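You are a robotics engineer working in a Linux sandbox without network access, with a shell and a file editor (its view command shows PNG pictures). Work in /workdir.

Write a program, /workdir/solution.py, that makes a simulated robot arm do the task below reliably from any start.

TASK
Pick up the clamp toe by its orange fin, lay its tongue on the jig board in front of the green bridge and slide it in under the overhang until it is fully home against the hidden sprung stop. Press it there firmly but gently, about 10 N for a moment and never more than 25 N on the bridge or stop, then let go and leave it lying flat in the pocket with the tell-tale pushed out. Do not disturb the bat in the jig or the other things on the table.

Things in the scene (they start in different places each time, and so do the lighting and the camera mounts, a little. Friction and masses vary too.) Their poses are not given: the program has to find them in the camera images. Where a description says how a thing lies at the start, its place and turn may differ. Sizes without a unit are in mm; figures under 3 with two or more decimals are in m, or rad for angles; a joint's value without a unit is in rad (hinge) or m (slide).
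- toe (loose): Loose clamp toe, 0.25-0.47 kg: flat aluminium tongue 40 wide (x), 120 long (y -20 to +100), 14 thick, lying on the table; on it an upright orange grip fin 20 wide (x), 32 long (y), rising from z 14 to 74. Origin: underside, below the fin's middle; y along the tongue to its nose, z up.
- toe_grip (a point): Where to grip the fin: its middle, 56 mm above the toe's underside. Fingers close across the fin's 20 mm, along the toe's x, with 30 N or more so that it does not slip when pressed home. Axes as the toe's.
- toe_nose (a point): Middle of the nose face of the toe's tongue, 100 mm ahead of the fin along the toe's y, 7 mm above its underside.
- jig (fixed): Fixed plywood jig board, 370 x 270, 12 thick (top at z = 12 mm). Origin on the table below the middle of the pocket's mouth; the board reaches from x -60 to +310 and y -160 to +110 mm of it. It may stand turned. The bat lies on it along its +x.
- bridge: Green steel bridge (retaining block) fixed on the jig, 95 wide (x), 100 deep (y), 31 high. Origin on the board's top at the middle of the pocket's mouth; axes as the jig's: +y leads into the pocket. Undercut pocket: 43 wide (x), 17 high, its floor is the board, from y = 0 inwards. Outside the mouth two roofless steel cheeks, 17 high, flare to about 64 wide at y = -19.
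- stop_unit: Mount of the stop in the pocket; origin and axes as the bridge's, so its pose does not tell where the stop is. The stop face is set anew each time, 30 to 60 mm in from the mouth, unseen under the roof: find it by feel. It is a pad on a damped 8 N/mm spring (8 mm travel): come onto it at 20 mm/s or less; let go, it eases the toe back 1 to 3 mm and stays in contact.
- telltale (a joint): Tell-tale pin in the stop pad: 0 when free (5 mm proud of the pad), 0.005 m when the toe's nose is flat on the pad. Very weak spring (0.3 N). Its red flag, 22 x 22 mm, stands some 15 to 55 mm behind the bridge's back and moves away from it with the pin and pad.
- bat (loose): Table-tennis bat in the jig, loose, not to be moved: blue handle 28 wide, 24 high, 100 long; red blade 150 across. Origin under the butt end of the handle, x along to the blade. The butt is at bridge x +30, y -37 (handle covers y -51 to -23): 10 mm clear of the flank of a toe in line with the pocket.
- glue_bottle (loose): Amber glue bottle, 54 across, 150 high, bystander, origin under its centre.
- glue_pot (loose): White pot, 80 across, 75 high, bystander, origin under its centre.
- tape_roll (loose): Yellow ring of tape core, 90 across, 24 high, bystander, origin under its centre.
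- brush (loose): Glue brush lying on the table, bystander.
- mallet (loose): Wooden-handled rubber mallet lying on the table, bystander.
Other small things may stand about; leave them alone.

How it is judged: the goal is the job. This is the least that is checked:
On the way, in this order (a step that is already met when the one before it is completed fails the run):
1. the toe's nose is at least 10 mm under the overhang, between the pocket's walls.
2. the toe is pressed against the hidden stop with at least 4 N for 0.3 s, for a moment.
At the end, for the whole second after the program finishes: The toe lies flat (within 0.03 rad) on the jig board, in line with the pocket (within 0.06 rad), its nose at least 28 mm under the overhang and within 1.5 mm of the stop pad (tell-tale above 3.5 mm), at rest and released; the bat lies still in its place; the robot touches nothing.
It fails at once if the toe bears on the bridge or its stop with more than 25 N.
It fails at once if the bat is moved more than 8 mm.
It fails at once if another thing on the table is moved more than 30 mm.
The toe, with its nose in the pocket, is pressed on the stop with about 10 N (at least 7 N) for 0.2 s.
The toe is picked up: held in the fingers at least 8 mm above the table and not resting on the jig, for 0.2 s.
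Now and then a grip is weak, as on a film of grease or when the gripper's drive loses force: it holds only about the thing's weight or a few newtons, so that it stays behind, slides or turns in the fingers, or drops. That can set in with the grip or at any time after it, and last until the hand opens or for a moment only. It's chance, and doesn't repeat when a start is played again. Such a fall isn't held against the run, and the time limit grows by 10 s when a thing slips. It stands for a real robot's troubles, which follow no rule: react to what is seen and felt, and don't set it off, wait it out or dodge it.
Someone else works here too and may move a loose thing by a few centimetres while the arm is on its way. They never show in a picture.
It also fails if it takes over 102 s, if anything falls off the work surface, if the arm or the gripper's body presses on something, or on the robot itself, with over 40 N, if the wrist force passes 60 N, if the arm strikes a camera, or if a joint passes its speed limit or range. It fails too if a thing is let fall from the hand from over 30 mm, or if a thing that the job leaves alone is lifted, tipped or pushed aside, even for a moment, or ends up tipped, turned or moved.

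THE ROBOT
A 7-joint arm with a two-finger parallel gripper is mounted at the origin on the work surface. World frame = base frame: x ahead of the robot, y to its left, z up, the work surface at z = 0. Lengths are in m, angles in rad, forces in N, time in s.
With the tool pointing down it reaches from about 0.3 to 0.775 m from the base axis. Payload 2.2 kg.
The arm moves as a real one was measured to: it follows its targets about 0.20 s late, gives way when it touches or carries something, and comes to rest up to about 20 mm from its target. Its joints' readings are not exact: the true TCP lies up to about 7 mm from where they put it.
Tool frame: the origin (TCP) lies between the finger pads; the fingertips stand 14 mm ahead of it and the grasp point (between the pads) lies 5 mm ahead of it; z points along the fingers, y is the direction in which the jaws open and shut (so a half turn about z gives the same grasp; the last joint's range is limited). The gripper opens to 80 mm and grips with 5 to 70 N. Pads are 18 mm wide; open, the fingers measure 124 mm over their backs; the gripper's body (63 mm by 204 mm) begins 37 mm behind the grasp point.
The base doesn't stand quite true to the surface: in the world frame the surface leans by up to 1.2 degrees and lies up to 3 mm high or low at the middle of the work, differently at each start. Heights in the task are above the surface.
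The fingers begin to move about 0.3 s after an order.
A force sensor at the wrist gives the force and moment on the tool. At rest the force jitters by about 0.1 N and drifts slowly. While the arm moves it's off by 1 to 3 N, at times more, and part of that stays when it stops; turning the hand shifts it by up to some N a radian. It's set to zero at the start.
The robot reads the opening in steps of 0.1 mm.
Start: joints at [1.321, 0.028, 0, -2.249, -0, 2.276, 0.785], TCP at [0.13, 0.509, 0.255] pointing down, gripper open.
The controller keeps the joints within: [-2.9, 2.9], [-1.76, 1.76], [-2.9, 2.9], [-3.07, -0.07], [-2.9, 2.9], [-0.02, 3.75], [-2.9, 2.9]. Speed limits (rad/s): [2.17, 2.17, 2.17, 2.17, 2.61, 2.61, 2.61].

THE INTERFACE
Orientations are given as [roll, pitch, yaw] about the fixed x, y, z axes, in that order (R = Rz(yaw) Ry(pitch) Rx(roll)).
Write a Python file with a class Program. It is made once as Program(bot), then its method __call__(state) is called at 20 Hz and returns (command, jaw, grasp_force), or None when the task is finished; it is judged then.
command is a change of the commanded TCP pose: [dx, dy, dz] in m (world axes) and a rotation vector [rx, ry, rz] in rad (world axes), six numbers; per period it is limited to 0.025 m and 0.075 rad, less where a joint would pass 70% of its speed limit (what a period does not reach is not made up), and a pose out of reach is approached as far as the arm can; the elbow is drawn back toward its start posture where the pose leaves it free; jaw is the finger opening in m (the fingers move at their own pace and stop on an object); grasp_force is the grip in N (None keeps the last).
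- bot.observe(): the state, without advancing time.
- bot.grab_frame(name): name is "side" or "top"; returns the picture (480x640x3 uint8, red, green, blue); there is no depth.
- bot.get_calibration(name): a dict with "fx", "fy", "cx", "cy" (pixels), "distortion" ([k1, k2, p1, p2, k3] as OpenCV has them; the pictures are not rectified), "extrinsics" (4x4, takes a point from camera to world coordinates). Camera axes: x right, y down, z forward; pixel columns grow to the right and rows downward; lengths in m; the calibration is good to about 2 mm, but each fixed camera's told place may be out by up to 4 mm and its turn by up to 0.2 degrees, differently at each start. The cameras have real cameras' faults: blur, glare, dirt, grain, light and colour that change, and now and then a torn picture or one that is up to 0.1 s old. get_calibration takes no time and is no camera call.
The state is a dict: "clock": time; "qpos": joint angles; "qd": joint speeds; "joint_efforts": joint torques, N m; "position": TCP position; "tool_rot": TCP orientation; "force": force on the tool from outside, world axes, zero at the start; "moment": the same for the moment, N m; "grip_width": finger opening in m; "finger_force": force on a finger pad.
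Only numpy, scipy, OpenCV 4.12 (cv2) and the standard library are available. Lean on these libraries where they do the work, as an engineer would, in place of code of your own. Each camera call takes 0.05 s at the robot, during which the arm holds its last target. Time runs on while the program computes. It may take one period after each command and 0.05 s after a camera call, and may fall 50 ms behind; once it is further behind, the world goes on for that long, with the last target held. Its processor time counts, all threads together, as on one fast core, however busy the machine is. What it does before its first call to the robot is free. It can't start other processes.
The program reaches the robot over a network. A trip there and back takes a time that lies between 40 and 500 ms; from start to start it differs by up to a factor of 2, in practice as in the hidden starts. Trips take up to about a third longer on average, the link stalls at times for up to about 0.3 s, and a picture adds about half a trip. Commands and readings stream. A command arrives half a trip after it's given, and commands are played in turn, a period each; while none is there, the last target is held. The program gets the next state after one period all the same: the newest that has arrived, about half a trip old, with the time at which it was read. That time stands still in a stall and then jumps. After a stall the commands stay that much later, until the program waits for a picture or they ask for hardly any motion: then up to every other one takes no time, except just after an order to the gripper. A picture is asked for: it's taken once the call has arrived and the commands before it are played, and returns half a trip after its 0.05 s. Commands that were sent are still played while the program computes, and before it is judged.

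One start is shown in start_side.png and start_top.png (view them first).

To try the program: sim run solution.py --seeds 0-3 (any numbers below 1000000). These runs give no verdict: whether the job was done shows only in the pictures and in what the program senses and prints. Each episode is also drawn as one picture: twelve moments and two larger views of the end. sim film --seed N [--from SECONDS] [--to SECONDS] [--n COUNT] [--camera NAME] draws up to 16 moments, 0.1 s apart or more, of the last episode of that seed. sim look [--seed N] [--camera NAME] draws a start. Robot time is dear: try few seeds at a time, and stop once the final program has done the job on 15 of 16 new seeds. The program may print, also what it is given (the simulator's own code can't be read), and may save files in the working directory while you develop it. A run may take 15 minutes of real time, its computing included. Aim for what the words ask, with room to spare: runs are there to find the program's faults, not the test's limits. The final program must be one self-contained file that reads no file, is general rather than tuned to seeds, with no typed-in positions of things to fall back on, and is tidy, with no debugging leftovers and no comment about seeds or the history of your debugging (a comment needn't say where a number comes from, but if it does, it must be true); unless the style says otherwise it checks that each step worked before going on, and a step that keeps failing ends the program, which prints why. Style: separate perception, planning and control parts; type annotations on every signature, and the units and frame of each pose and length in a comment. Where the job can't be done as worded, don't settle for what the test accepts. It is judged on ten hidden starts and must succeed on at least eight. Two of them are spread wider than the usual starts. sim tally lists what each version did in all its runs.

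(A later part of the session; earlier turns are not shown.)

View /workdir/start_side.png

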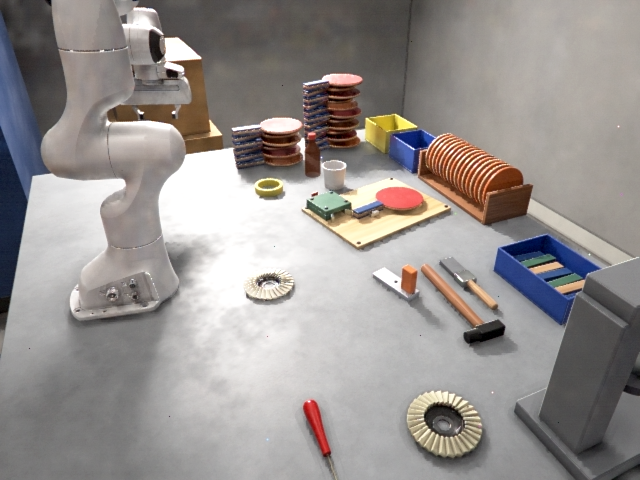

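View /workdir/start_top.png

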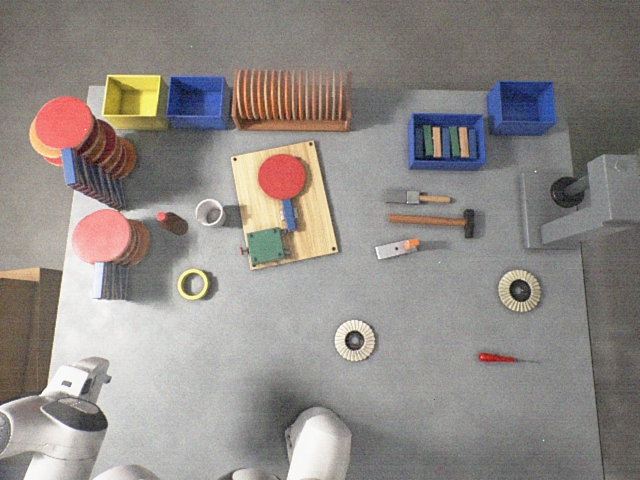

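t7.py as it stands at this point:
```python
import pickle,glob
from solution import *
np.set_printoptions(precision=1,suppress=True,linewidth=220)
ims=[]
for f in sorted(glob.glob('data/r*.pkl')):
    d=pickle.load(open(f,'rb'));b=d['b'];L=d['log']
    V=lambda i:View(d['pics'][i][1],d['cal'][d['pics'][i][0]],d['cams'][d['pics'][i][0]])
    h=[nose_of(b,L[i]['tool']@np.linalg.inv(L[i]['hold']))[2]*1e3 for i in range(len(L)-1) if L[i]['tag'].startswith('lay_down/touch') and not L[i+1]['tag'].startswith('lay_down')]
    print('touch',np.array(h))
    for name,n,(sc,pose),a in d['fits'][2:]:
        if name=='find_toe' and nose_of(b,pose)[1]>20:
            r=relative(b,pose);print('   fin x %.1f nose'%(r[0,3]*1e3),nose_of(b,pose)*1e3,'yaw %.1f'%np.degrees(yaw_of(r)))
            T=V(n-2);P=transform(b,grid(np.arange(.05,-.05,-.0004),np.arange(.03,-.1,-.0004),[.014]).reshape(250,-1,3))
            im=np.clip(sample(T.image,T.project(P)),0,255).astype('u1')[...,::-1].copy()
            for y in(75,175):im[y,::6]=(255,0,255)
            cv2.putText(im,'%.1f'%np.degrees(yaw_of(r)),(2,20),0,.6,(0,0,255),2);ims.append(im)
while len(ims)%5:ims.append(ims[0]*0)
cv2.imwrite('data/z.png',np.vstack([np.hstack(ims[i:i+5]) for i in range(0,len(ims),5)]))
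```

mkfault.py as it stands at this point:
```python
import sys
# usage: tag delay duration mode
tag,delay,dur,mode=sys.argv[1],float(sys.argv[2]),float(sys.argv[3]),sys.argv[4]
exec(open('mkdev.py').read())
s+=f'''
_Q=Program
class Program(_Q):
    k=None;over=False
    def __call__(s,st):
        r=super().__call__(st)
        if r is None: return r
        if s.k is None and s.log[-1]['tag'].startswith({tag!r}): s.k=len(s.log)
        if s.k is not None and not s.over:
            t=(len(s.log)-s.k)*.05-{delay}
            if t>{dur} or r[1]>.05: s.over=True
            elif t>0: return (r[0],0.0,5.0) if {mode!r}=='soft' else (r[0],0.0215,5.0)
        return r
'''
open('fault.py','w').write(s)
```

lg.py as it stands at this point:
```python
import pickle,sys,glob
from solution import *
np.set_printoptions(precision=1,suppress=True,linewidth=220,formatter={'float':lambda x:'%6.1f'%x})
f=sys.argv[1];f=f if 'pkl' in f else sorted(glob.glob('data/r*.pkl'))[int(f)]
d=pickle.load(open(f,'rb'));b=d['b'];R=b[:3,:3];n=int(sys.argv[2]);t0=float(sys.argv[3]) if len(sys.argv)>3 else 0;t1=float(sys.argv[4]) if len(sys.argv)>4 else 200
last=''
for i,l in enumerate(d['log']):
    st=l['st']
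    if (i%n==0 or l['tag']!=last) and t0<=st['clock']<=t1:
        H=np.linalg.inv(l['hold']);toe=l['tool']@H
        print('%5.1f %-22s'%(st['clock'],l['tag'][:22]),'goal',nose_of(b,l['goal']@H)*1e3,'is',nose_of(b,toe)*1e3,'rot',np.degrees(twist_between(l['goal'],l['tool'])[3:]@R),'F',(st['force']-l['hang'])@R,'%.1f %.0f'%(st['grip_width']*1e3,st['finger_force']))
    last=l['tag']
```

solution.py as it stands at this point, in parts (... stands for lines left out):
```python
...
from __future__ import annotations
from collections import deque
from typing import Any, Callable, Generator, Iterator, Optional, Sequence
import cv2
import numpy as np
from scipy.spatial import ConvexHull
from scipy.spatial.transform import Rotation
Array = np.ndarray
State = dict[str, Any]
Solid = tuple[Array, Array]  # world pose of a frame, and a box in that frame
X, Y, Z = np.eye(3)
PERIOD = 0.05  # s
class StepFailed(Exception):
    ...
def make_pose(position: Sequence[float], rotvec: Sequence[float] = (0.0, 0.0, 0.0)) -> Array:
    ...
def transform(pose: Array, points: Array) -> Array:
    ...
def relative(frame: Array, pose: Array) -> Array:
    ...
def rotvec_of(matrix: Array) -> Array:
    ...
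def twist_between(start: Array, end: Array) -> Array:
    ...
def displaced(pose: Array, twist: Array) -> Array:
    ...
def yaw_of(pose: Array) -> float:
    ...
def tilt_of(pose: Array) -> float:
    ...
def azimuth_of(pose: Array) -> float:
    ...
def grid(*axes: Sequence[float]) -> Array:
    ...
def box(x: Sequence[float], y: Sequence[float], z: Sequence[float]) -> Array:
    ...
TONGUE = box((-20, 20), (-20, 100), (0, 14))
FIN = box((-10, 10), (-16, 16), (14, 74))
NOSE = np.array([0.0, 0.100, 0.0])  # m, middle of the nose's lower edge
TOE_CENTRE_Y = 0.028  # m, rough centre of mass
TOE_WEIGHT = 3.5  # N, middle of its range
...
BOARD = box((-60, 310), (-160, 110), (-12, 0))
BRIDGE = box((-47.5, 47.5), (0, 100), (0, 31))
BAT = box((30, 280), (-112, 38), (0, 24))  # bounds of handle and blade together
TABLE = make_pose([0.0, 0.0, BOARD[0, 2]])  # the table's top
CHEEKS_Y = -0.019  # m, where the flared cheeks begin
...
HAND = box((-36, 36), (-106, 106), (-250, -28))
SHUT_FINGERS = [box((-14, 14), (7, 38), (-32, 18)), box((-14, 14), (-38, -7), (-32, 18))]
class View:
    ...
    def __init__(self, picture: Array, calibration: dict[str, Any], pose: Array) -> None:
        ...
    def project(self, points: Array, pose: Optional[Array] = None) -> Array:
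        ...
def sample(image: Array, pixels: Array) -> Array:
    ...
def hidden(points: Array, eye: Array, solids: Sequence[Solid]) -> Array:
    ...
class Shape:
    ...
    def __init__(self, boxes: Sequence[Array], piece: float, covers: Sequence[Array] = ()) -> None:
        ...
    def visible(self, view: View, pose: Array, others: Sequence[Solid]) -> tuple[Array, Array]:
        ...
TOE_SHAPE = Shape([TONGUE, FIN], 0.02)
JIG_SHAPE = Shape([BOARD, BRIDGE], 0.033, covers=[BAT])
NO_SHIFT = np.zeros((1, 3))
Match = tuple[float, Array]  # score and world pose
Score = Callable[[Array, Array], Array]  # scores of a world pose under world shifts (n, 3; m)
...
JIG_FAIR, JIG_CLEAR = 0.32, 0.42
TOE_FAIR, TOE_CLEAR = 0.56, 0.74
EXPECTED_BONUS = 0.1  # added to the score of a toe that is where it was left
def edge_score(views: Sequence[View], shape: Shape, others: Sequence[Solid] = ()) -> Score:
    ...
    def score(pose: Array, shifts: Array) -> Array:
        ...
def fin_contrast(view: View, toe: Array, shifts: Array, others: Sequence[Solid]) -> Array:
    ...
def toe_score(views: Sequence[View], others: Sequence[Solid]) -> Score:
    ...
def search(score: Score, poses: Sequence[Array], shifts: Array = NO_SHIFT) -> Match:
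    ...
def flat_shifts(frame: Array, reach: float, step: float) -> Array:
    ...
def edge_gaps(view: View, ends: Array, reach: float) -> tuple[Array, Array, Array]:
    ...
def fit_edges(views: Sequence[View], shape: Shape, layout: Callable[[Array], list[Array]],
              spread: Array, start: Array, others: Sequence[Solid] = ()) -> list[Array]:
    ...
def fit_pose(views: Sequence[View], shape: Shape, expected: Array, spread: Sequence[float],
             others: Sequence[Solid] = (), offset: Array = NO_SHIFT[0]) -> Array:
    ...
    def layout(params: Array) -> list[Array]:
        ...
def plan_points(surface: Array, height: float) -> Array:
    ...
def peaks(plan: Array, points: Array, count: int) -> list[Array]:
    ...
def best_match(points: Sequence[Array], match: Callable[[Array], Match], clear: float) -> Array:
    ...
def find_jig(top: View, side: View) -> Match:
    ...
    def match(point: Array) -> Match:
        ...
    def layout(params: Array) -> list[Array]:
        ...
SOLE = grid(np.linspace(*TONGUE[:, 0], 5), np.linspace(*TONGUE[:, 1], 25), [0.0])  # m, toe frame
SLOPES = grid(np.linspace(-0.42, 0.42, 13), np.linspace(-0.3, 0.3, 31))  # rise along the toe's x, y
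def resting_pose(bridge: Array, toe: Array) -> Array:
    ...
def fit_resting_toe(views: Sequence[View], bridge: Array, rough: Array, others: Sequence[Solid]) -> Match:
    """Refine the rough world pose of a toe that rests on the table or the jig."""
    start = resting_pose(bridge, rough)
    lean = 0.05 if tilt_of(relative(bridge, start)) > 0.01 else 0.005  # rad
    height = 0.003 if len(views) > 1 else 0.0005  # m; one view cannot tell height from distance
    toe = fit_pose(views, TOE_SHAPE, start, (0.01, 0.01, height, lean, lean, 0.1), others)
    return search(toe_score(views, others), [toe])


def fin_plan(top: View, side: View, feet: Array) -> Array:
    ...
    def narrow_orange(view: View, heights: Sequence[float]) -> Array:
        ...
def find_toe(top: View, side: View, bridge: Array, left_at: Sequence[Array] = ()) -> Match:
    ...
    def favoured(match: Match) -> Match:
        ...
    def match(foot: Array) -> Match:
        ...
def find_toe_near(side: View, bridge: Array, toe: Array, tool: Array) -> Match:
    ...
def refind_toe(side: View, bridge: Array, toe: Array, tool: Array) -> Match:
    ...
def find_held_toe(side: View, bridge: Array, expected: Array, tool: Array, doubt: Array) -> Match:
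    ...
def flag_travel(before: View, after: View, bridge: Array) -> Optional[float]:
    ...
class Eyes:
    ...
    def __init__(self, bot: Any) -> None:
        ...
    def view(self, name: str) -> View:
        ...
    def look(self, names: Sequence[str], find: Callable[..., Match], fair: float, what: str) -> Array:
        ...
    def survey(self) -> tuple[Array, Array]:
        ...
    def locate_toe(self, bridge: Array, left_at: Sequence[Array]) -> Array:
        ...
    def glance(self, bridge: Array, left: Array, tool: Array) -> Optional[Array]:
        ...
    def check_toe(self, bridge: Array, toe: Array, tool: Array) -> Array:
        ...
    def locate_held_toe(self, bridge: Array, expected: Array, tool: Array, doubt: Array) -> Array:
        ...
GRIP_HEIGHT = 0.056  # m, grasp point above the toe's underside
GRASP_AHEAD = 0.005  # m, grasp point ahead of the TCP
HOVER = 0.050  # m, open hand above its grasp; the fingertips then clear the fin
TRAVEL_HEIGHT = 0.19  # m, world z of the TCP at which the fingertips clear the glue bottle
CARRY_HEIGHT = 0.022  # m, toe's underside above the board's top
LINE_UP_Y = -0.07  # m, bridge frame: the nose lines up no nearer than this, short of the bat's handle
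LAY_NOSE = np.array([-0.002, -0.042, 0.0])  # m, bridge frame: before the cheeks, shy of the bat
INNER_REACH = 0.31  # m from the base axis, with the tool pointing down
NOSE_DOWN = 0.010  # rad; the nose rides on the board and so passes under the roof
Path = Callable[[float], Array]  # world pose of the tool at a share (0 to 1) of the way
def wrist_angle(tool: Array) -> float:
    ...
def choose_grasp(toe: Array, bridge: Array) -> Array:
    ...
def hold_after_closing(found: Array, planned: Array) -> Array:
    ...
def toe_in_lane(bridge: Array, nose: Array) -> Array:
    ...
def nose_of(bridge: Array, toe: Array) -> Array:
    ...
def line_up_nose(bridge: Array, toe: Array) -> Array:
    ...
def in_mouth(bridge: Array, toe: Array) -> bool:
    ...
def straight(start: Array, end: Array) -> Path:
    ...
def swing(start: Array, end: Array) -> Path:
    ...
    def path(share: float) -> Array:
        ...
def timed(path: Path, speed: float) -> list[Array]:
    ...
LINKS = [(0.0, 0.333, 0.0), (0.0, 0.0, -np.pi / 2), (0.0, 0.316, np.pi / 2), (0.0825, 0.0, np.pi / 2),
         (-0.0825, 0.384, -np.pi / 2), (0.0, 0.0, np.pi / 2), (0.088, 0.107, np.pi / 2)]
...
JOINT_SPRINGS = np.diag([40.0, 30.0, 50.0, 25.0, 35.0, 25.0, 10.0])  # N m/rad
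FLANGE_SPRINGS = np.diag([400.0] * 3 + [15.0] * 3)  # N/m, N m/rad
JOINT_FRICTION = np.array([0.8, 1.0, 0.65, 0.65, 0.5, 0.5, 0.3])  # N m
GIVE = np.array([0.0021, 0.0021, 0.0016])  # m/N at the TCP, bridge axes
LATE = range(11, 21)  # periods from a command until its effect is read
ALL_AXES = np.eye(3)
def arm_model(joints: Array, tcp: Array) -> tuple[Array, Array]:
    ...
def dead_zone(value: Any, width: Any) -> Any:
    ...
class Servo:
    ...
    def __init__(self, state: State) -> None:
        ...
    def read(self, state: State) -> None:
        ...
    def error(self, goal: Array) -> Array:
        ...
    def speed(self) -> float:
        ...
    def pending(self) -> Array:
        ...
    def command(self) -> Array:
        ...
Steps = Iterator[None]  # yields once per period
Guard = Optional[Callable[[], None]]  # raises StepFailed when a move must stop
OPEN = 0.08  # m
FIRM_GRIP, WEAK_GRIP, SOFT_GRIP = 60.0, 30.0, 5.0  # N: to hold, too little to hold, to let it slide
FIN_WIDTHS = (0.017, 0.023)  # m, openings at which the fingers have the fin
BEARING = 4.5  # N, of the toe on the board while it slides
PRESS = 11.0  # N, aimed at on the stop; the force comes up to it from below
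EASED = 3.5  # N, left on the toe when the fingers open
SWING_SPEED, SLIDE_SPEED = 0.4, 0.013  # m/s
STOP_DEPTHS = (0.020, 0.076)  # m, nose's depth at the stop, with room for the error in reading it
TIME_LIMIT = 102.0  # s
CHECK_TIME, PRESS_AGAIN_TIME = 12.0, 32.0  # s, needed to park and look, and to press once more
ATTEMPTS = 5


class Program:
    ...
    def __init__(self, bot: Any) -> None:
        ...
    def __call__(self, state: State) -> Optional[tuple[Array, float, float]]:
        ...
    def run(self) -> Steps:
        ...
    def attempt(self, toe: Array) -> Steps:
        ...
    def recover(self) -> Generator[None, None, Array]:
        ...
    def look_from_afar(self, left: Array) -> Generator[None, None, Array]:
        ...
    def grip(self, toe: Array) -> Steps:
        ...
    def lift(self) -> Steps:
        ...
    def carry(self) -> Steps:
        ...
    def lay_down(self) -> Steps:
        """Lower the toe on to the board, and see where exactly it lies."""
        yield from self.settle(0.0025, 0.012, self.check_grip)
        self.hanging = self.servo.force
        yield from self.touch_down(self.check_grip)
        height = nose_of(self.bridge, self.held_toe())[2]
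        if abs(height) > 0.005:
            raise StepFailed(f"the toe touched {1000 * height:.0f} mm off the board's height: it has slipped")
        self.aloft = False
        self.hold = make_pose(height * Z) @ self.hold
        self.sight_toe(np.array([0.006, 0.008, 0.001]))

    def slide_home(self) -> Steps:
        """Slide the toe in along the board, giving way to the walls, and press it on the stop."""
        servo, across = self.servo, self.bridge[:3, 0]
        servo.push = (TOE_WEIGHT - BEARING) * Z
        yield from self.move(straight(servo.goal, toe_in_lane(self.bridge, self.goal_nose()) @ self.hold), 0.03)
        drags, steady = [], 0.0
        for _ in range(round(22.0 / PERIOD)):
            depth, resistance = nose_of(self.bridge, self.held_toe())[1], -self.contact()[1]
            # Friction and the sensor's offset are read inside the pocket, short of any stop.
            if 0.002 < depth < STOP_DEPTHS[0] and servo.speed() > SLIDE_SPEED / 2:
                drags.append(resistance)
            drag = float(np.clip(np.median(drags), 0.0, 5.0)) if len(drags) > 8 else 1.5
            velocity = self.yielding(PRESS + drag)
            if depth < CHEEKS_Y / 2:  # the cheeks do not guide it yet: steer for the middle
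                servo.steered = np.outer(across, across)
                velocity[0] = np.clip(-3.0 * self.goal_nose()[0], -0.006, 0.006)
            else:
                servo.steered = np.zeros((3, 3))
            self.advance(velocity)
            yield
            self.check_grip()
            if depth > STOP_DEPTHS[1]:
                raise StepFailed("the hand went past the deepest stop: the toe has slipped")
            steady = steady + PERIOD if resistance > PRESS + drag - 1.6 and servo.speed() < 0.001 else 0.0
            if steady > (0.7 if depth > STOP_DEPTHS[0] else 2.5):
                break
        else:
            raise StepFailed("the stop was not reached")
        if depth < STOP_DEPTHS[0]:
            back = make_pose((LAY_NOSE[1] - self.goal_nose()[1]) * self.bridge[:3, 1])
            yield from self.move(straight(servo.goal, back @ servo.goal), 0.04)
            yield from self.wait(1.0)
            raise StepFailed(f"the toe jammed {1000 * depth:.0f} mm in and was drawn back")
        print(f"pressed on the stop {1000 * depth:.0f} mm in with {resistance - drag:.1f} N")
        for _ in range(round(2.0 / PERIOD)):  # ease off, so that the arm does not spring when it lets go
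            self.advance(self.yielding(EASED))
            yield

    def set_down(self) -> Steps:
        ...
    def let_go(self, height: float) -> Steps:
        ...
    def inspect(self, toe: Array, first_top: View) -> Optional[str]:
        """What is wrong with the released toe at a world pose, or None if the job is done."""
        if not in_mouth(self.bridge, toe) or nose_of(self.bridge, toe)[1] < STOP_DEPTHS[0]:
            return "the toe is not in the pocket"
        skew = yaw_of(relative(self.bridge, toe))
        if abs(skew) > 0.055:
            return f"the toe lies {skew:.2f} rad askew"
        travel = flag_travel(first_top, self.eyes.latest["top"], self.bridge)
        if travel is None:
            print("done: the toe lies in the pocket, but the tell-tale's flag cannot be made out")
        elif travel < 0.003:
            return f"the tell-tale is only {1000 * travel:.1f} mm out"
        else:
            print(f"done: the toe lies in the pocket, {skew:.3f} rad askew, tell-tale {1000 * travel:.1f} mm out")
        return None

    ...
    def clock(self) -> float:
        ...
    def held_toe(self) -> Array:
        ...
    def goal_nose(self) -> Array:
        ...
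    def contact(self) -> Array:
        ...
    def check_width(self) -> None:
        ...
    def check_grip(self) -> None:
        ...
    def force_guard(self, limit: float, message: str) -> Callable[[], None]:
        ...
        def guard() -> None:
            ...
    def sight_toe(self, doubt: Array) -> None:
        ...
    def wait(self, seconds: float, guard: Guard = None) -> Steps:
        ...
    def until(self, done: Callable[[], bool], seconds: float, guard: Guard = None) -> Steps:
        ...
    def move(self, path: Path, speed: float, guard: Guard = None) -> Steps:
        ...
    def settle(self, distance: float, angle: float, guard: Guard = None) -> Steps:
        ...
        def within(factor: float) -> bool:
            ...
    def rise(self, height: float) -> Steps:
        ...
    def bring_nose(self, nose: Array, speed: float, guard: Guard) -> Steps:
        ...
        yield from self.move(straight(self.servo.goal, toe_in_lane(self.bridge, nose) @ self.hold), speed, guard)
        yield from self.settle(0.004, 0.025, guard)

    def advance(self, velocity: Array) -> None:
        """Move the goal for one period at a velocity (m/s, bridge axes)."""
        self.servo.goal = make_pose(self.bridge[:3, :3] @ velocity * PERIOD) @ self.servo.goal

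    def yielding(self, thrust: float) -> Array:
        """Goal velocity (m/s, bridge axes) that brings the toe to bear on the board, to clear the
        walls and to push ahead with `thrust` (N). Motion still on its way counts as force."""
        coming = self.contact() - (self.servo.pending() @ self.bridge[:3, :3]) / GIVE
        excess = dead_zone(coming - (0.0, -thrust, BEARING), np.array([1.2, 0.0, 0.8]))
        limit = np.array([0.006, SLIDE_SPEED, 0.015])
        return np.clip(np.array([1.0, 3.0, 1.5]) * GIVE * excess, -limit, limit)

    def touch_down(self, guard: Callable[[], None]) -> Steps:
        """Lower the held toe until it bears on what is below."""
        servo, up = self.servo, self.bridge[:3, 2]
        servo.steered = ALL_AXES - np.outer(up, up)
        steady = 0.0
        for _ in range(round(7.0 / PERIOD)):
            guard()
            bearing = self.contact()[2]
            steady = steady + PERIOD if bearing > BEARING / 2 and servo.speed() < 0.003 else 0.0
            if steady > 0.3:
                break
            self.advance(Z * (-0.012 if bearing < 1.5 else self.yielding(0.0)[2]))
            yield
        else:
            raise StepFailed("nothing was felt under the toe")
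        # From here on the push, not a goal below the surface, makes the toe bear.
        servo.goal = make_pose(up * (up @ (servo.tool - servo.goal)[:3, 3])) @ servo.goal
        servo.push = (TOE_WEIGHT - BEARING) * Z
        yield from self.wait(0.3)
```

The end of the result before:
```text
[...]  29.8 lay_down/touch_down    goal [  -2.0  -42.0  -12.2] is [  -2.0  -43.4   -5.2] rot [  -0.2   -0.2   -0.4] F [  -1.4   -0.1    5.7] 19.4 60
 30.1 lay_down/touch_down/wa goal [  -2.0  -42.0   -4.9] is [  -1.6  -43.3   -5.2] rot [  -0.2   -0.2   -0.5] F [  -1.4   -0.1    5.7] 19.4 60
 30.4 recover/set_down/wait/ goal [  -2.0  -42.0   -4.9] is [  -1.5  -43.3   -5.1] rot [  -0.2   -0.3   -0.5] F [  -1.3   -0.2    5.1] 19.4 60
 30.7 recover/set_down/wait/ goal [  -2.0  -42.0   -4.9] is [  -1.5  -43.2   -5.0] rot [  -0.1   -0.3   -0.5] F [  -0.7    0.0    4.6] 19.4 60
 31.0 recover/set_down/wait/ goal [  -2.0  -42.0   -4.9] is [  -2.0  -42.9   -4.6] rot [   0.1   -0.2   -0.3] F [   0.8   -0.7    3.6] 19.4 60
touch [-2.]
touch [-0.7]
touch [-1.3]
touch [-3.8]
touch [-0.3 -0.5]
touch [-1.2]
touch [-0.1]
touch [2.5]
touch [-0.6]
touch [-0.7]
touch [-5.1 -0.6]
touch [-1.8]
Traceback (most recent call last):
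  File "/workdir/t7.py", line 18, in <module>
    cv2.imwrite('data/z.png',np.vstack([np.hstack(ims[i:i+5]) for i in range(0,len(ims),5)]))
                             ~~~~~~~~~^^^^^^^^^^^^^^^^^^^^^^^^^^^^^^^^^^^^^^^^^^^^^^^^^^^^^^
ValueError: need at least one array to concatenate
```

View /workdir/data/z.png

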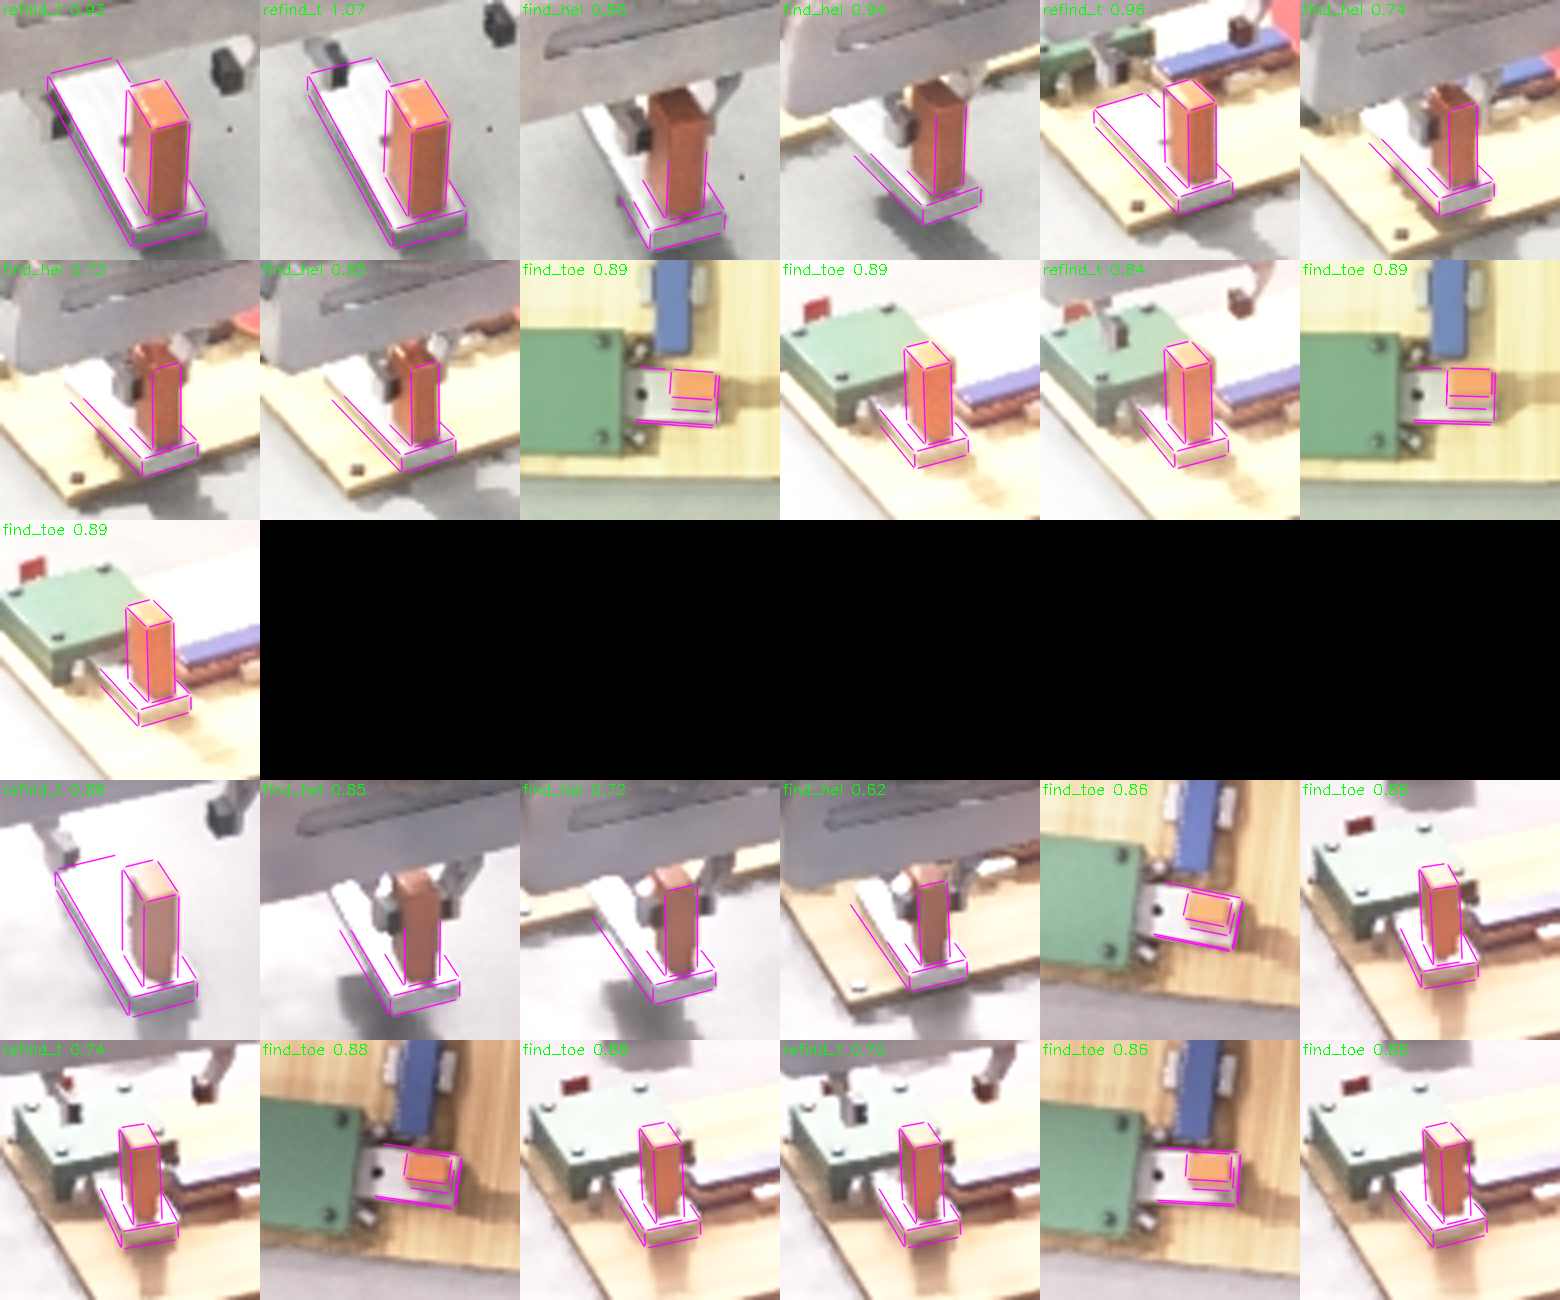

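```bash
cd /workdir; sed -i 's/\[1\]>20:/[1]>.02:/' t7.py; python3 t7.py | grep fin
```

View /workdir/data/z.png

```text
   fin x -0.4 nose [ 2.6 42.6  0. ] yaw -1.7
   fin x 1.0 nose [ 1.7 36.4 -1.2] yaw -0.4
   fin x -0.4 nose [ 0.7 28.  -0.2] yaw -0.6
   fin x 1.7 nose [ 3.1 55.  -0.2] yaw -0.8
   fin x 1.3 nose [-0.7 30.9  0.4] yaw 1.2
   fin x 6.2 nose [ 0.2 34.  -0.7] yaw 3.5
   fin x 0.0 nose [ 1.8 36.  -1. ] yaw -1.0
   fin x 0.0 nose [ 0.6 54.8 -0.8] yaw -0.4
   fin x -0.2 nose [ 1.7 41.1 -0.6] yaw -1.1
   fin x -1.8 nose [ 4.  47.7  0.3] yaw -3.3
   fin x 2.7 nose [ 4.4 47.3  0.6] yaw -1.0
   fin x -2.1 nose [ 7.4 43.2 -0.8] yaw -5.5
   fin x 1.8 nose [ 5.5 44.  -0.8] yaw -2.1
   fin x 5.5 nose [ 0.3 43.8 -1.6] yaw 3.0
```

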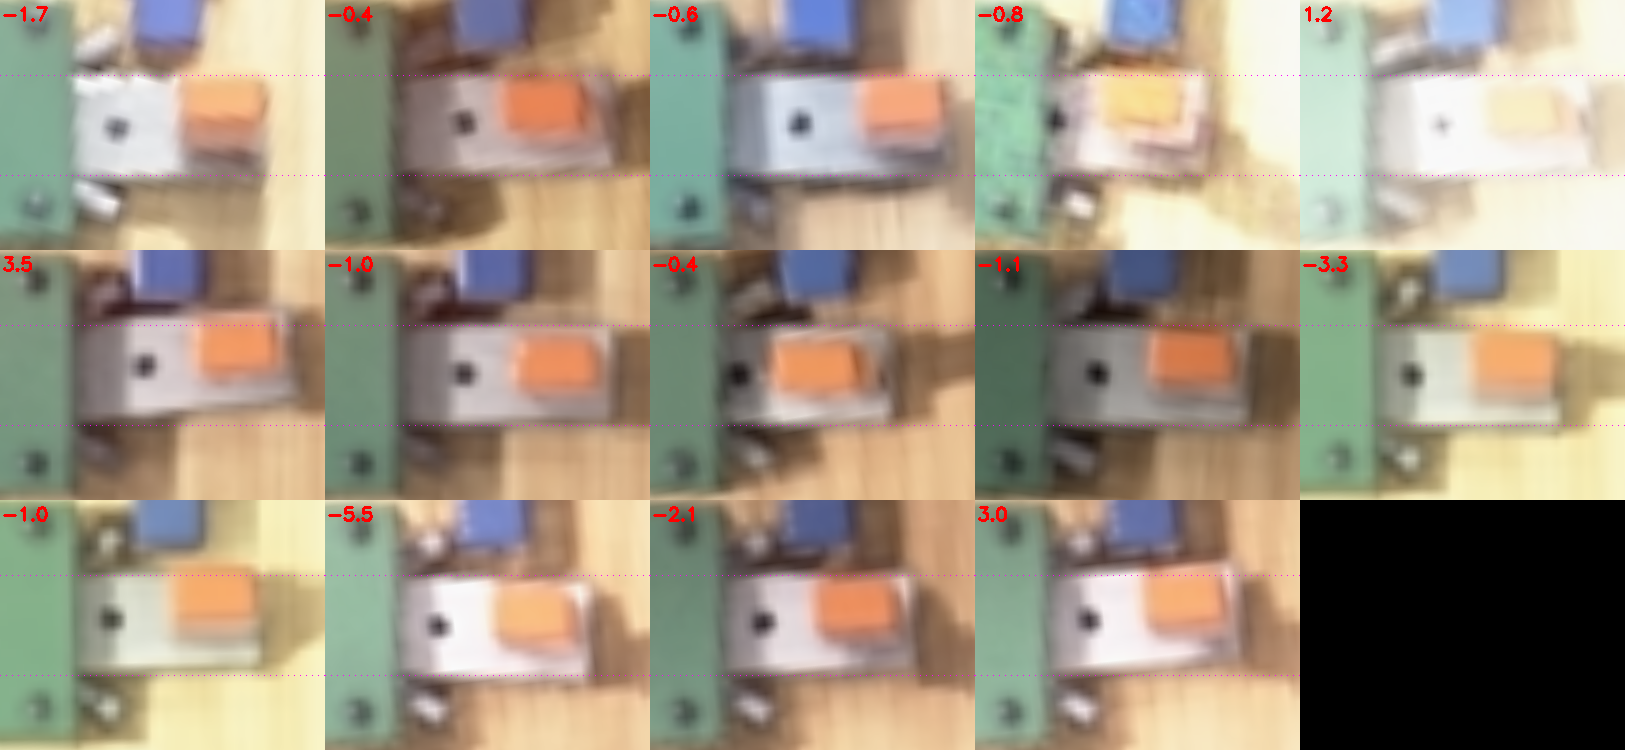

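```bash
cd /workdir; python3 - <<'E'
s=open('solution.py').read()
def rep(a,b,n=1):
    global s
    assert s.count(a)==n,(a,s.count(a)); s=s.replace(a,b)
rep('''    return search(toe_score(views, others), [toe])


def fin_plan''','''    score, local = search(toe_score(views, others), [toe])[0], relative(bridge, toe)
    nose = transform(local, NOSE)
    if 0.005 < nose[1] < BRIDGE[1, 1] and abs(nose[0]) < TONGUE[1, 0]:
        # Too little of the tongue shows to give its turn, but the walls hold the nose in the middle.
        toe = bridge @ make_pose(local[:3, 3], np.arctan2(local[0, 3], NOSE[1]) * Z)
    return score, toe


def fin_plan''')
rep('''        if abs(height) > 0.005:
''','''        if not TOUCH_HEIGHTS[0] < height < TOUCH_HEIGHTS[1]:
''')
rep("STOP_DEPTHS = (","TOUCH_HEIGHTS = (-0.010, 0.005)  # m, nose above the board as read at touch-down; a sagging toe reads high\nSIDE_PLAY = 0.002  # m, bridge x: how far the goal may give way to the walls\nSTOP_DEPTHS = (")
rep('''        servo, across = self.servo, self.bridge[:3, 0]
        servo.push = (TOE_WEIGHT - BEARING) * Z
''','''        servo, across = self.servo, self.bridge[:3, 0]
        servo.push, servo.steered = (TOE_WEIGHT - BEARING) * Z, np.outer(across, across)
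''')
rep('''            velocity = self.yielding(PRESS + drag)
            if depth < CHEEKS_Y / 2:  # the cheeks do not guide it yet: steer for the middle
                servo.steered = np.outer(across, across)
                velocity[0] = np.clip(-3.0 * self.goal_nose()[0], -0.006, 0.006)
            else:
                servo.steered = np.zeros((3, 3))
            self.advance(velocity)
''','''            # Until the cheeks guide it, the toe is steered for the very middle.
            self.advance(self.yielding(PRESS + drag, SIDE_PLAY if depth > CHEEKS_Y / 2 else 0.0))
''')
rep("self.yielding(EASED))","self.yielding(EASED, SIDE_PLAY))")
rep("self.yielding(0.0)[2]","self.yielding(0.0, 0.0)[2]")
rep('''    def yielding(self, thrust: float) -> Array:
        """Goal velocity (m/s, bridge axes) that brings the toe to bear on the board, to clear the
        walls and to push ahead with `thrust` (N). Motion still on its way counts as force."""''','''    def yielding(self, thrust: float, play: float) -> Array:
        """Goal velocity (m/s, bridge axes) that brings the toe to bear on the board, to push ahead
        with `thrust` (N) and to give way sideways, by up to `play` (m) from the pocket's middle.
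        Motion still on its way counts as force."""''')
rep('''        limit = np.array([0.006, SLIDE_SPEED, 0.015])
        return np.clip(np.array([1.0, 3.0, 1.5]) * GIVE * excess, -limit, limit)''','''        velocity = np.array([1.0, 3.0, 1.5]) * GIVE * excess  # gains in 1/s
        off_middle = self.goal_nose()[0]
        velocity[0] = np.clip(velocity[0], 3.0 * (-play - off_middle), 3.0 * (play - off_middle))
        limit = np.array([0.006, SLIDE_SPEED, 0.015])
        return np.clip(velocity, -limit, limit)''')
rep("if abs(skew) > 0.055:","if abs(skew) > 0.05:")
open('solution.py','w').write(s)
E
python3 mkdev.py; sim run dev.py --seeds 109; python3 mkfault.py slide_home 5.0 99 soft; sim run fault.py --seeds 105; python3 t7.py | tail -5;python3 lg.py -1 8 50 70
```

View /workdir/data/z.png

```text
seed 109: ran (52.83 s, 0.21 s of it while the program computed)
  peaks (forces smoothed over 0.04 s; joint_speed as a share of its limit): {'wrist_N': 13.82, 'joint_speed': 0.39}
  printed:
      0.0 find_jig 0.57 
      0.0 find_toe 0.91 nose [ -23.  -295.7  -12.3] yaw -2.1 tilt 0.1
      7.4 refind_toe 0.87 [-0.  0.  0.]
      15.1 find_held_toe 0.85 d [-6.   0.8  0.1] rot [ 0.  -0.  -0.3]
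      18.3 find_held_toe 0.75 d [-0.2  0.5  0.1] rot [-0. -0. -0.]
      28.9 find_held_toe 0.66 d [-0.8 -0.9 -0. ] rot [ 0.1 -0.1 -0.1]
    pressed on the stop 51 mm in with 11.7 N
      49.4 find_toe 0.82 nose [-0.  43.8 -1.3] yaw -0.5 tilt 0.0
    done: the toe lies in the pocket, -0.009 rad askew, tell-tale 4.2 mm out
    /workdir/data/r1799218770698.pkl
seed 109 drawn, picture: /workdir/pics/film_36_109.png
1 run
seed 105: ran (68.63 s, 0.41 s of it while the program computed)
  peaks (forces smoothed over 0.04 s; joint_speed as a share of its limit): {'wrist_N': 12.45, 'joint_speed': 0.37}; upsets: ['toe was moved 29 mm at 4.9 s']
  printed:
      0.0 find_jig 0.67 
      0.0 find_toe 1.06 nose [ -99.5 -390.4   -9.8] yaw -10.2 tilt 0.1
      7.3 find_toe_near 0.93 [20.  27.2 -2.3]
      7.3 refind_toe 0.93 [20.  27.2 -2.3]
      9.7 refind_toe 1.07 [ 0. -0.  0.]
      17.1 find_held_toe 0.83 d [ 2.4 -0.5 -0.1] rot [-0.  -0.1  0. ]
      20.6 find_held_toe 0.94 d [ 0.2 -1.1 -0.1] rot [-0.   0.   0.1]
      30.2 find_held_toe 0.92 d [-3.5 -3.2 -0.1] rot [0.1 0.  0.1]
    attempt 1 failed at 37.1 s: the grip has lost its force
      42.6 find_toe 0.91 nose [-0.  24.7  2. ] yaw -0.1 tilt 0.0
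      47.7 refind_toe 0.86 [0. 0. 0.]
    pressed on the stop 48 mm in with 10.1 N
      65.7 find_toe 0.90 nose [ 0.  47.6  0.1] yaw 0.3 tilt 0.0
    done: the toe lies in the pocket, 0.005 rad askew, tell-tale 5.0 mm out
    /workdir/data/r1799218861730.pkl
seed 105 drawn, picture: /workdir/pics/film_37_105.png
1 run
touch [-1.9]
   fin x -0.9 nose [-0.  43.8 -1.3] yaw -0.5
touch [-5.3]
   fin x -0.1 nose [-0.  24.7  2. ] yaw -0.1
   fin x 0.5 nose [ 0.  47.6  0.1] yaw 0.3
 50.2 grip/settle/until      goal [  -0.0   24.7    2.0] is [  -0.2   25.7    6.1] rot [   0.4    0.1    0.1] F [  -0.4    0.1    3.9] 80.0 0
 50.7 grip/until             goal [  -0.0   24.7    2.0] is [   0.1   25.0    4.1] rot [   0.3    0.1    0.4] F [  -0.0   -0.1    3.5] 80.0 0
 51.1 grip/until             goal [  -0.0   24.7    2.0] is [   0.3   24.8    3.5] rot [  -0.0    0.2    0.3] F [  -0.0   -0.3    3.2] 80.0 0
 51.5 grip/until             goal [  -0.0   24.7    2.0] is [   1.1   24.9    3.0] rot [  -0.3    0.2   -0.1] F [  -0.3    0.0    2.8] 77.2 0
 51.9 grip/until             goal [  -0.0   24.7    2.0] is [   1.4   25.1    3.0] rot [  -0.3    0.2   -0.3] F [  -0.4    0.1    2.9] 39.3 0
 52.1 grip/wait/until        goal [  -0.0   24.7    2.0] is [   1.6   25.1    3.1] rot [  -0.2    0.1   -0.3] F [  -0.8    0.5    3.3] 19.7 60
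 52.3 grip/wait/until        goal [  -0.0   24.7    2.0] is [   1.6   25.2    3.2] rot [  -0.1    0.1   -0.3] F [  -1.8    0.2    6.9] 19.7 60
 52.6 slide_home/move        goal [  -0.0   24.2    0.7] is [   1.8   24.7    2.0] rot [   0.0    0.1   -0.3] F [  -1.7    0.2    7.2] 19.7 60
 52.7 slide_home/move        goal [  -0.0   24.2    0.7] is [   1.8   24.8    2.1] rot [   0.3    0.1   -0.4] F [  -1.9    0.4    7.9] 19.7 60
 52.9 slide_home             goal [  -0.1   24.8    1.0] is [   1.8   24.8    2.2] rot [   0.7    0.1   -0.4] F [  -2.1    0.6    8.7] 19.7 60
 53.1 slide_home             goal [  -0.4   26.8    1.9] is [   1.7   24.8    2.2] rot [   0.7    0.1   -0.3] F [  -2.0    0.5    8.8] 19.7 60
 53.4 slide_home             goal [  -0.5   32.0    2.6] is [   1.3   24.1    0.9] rot [  -0.1    0.2   -0.1] F [   0.4    0.8    5.6] 19.7 60
 53.9 slide_home             goal [  -0.5   37.2    1.7] is [   1.2   24.8    1.1] rot [  -0.3    0.1   -0.3] F [   0.3   -1.2    3.2] 19.7 60
 54.3 slide_home             goal [  -0.5   42.4    1.3] is [   0.6   30.6    1.0] rot [  -0.3    0.2   -0.2] F [  -0.5   -1.4    3.2] 19.7 60
 54.7 slide_home             goal [  -0.5   47.6    1.3] is [   0.4   36.5    0.9] rot [  -0.2    0.2   -0.2] F [   0.1   -1.0    3.7] 19.7 60
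 55.1 slide_home             goal [  -0.5   52.8    1.3] is [   0.5   41.3    0.9] rot [  -0.2    0.2   -0.2] F [   0.3   -0.7    4.2] 19.7 60
 55.5 slide_home             goal [  -0.5   58.0    1.3] is [   0.6   45.4    0.8] rot [  -0.2    0.2   -0.2] F [  -0.3   -2.1    4.9] 19.7 60
 55.9 slide_home             goal [  -0.5   63.2    1.3] is [   0.7   45.7    0.8] rot [  -0.3    0.2   -0.2] F [  -0.7   -4.3    5.7] 19.7 60
 56.3 slide_home             goal [  -0.5   67.1    1.5] is [   0.7   46.3    1.0] rot [  -0.5    0.1   -0.2] F [  -0.8   -6.8    5.5] 19.7 60
 56.7 slide_home             goal [  -0.5   68.5    1.5] is [   0.7   46.8    1.4] rot [  -0.6    0.1   -0.3] F [  -0.4   -8.5    4.8] 19.7 60
 57.1 slide_home             goal [  -0.5   70.3    1.5] is [   0.7   47.0    1.5] rot [  -0.6    0.1   -0.4] F [   0.0   -9.7    4.7] 19.7 60
 57.5 slide_home             goal [  -0.5   72.6    1.5] is [   0.8   47.1    1.6] rot [  -0.6    0.1   -0.4] F [  -0.1   -9.7    4.7] 19.7 60
 57.9 slide_home             goal [  -0.5   73.5    1.5] is [   0.8   47.3    1.6] rot [  -0.6    0.1   -0.4] F [  -0.5  -10.8    4.8] 19.7 60
 58.3 slide_home             goal [  -0.5   73.8    1.5] is [   0.8   47.5    1.7] rot [  -0.6    0.1   -0.4] F [  -0.7  -11.3    4.6] 19.7 60
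 58.7 slide_home             goal [  -0.5   74.6    1.5] is [   0.7   47.5    1.7] rot [  -0.6    0.1   -0.4] F [  -0.5  -11.7    4.8] 19.7 60
 59.1 slide_home             goal [  -0.5   70.2    1.5] is [   0.8   47.6    1.7] rot [  -0.6    0.1   -0.4] F [  -0.4  -11.7    4.7] 19.7 60
 59.5 slide_home             goal [  -0.5   65.0    1.5] is [   0.6   47.5    1.7] rot [  -0.6    0.1   -0.4] F [   0.4  -10.7    4.2] 19.7 60
 59.9 slide_home             goal [  -0.5   62.1    1.3] is [   0.5   47.2    1.9] rot [  -0.5    0.1   -0.3] F [   1.1   -8.3    2.6] 19.7 60
 60.3 slide_home             goal [  -0.4   60.9   -0.1] is [   0.4   46.9    2.1] rot [  -0.3    0.0   -0.3] F [   1.9   -6.6    0.6] 19.7 60
 60.7 slide_home             goal [   0.2   58.5   -1.7] is [   0.4   46.7    1.8] rot [  -0.1   -0.0   -0.3] F [   1.9   -6.4    1.3] 19.7 60
 60.8 let_go/until           goal [   0.3   58.1   -1.8] is [   0.4   46.6    1.5] rot [  -0.1   -0.0   -0.2] F [   1.4   -6.7    2.9] 19.7 60
 61.1 let_go/until           goal [   0.3   58.1   -1.8] is [   0.4   46.3    1.2] rot [  -0.0   -0.1   -0.1] F [   1.0   -5.5    3.7] 19.7 60
 61.5 let_go/until           goal [   0.3   58.1   -1.8] is [   0.5   46.2    0.9] rot [   0.0   -0.1    0.0] F [   0.0   -4.7    5.0] 19.7 60
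 61.7 let_go/rise/move       goal [  -1.8   54.3   -0.5] is [  -1.8   54.3   -0.6] rot [   0.0    0.0    0.0] F [  -0.4    0.6    3.3] 35.4 0
 61.9 let_go/rise/move       goal [  -1.8   54.4    3.1] is [  -2.5   56.8   -1.5] rot [   0.1    0.1    0.2] F [   0.4   -0.0    3.2] 52.0 0
 62.3 let_go/rise/move       goal [  -2.0   54.7   48.1] is [  -2.2   56.7   -1.3] rot [   0.2    0.1    0.2] F [   0.0    0.0    3.3] 79.8 0
 62.7 let_go/rise/move       goal [  -2.1   55.1   99.6] is [  -0.6   54.8   14.8] rot [   0.2    0.1    0.1] F [  -1.2   -0.2    2.5] 80.0 0
 63.1 let_go/rise/move       goal [  -2.2   55.2  116.5] is [   1.0   55.3   67.6] rot [   0.2    0.0    0.2] F [   1.0    0.7    3.9] 80.0 0
 63.1 look_from_afar/move    goal [  -2.2   55.3  116.5] is [   0.6   55.3   75.3] rot [   0.2    0.1    0.2] F [  -0.4   -0.2    3.1] 80.0 0
 63.5 look_from_afar/move    goal [  -1.7   77.5  124.1] is [  -2.5   55.6  113.4] rot [   0.2   -0.1    0.7] F [   0.1    0.2    3.4] 80.0 0
 63.9 look_from_afar/move    goal [ -16.0  198.8  153.4] is [  -3.4   56.3  119.5] rot [   0.4   -0.1    3.5] F [   0.2   -0.8    3.0] 80.0 0
 64.3 look_from_afar/move    goal [ -75.8  341.9  169.4] is [  -4.4  110.9  131.2] rot [   0.7    0.2    5.9] F [  -1.3   -1.5    4.2] 80.0 0
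 64.7 look_from_afar/move    goal [-177.1  458.7  172.9] is [ -33.2  250.0  159.7] rot [   0.9   -0.0    6.9] F [   2.0   -1.0    4.3] 80.0 0
 65.1 look_from_afar/move    goal [-301.5  534.0  172.2] is [-109.7  392.7  170.7] rot [   1.5   -0.7    6.3] F [  -0.9   -0.5    4.5] 80.0 0
 65.5 look_from_afar/move    goal [-357.3  553.1  171.8] is [-230.8  498.6  172.8] rot [   1.7   -0.2    3.8] F [  -0.5   -0.3    2.7] 80.0 0
 65.7                        goal [-358.6  553.5  171.8] is [-304.6  534.8  172.8] rot [   1.6   -0.1    2.0] F [   0.3    1.2    1.7] 80.0 0
```

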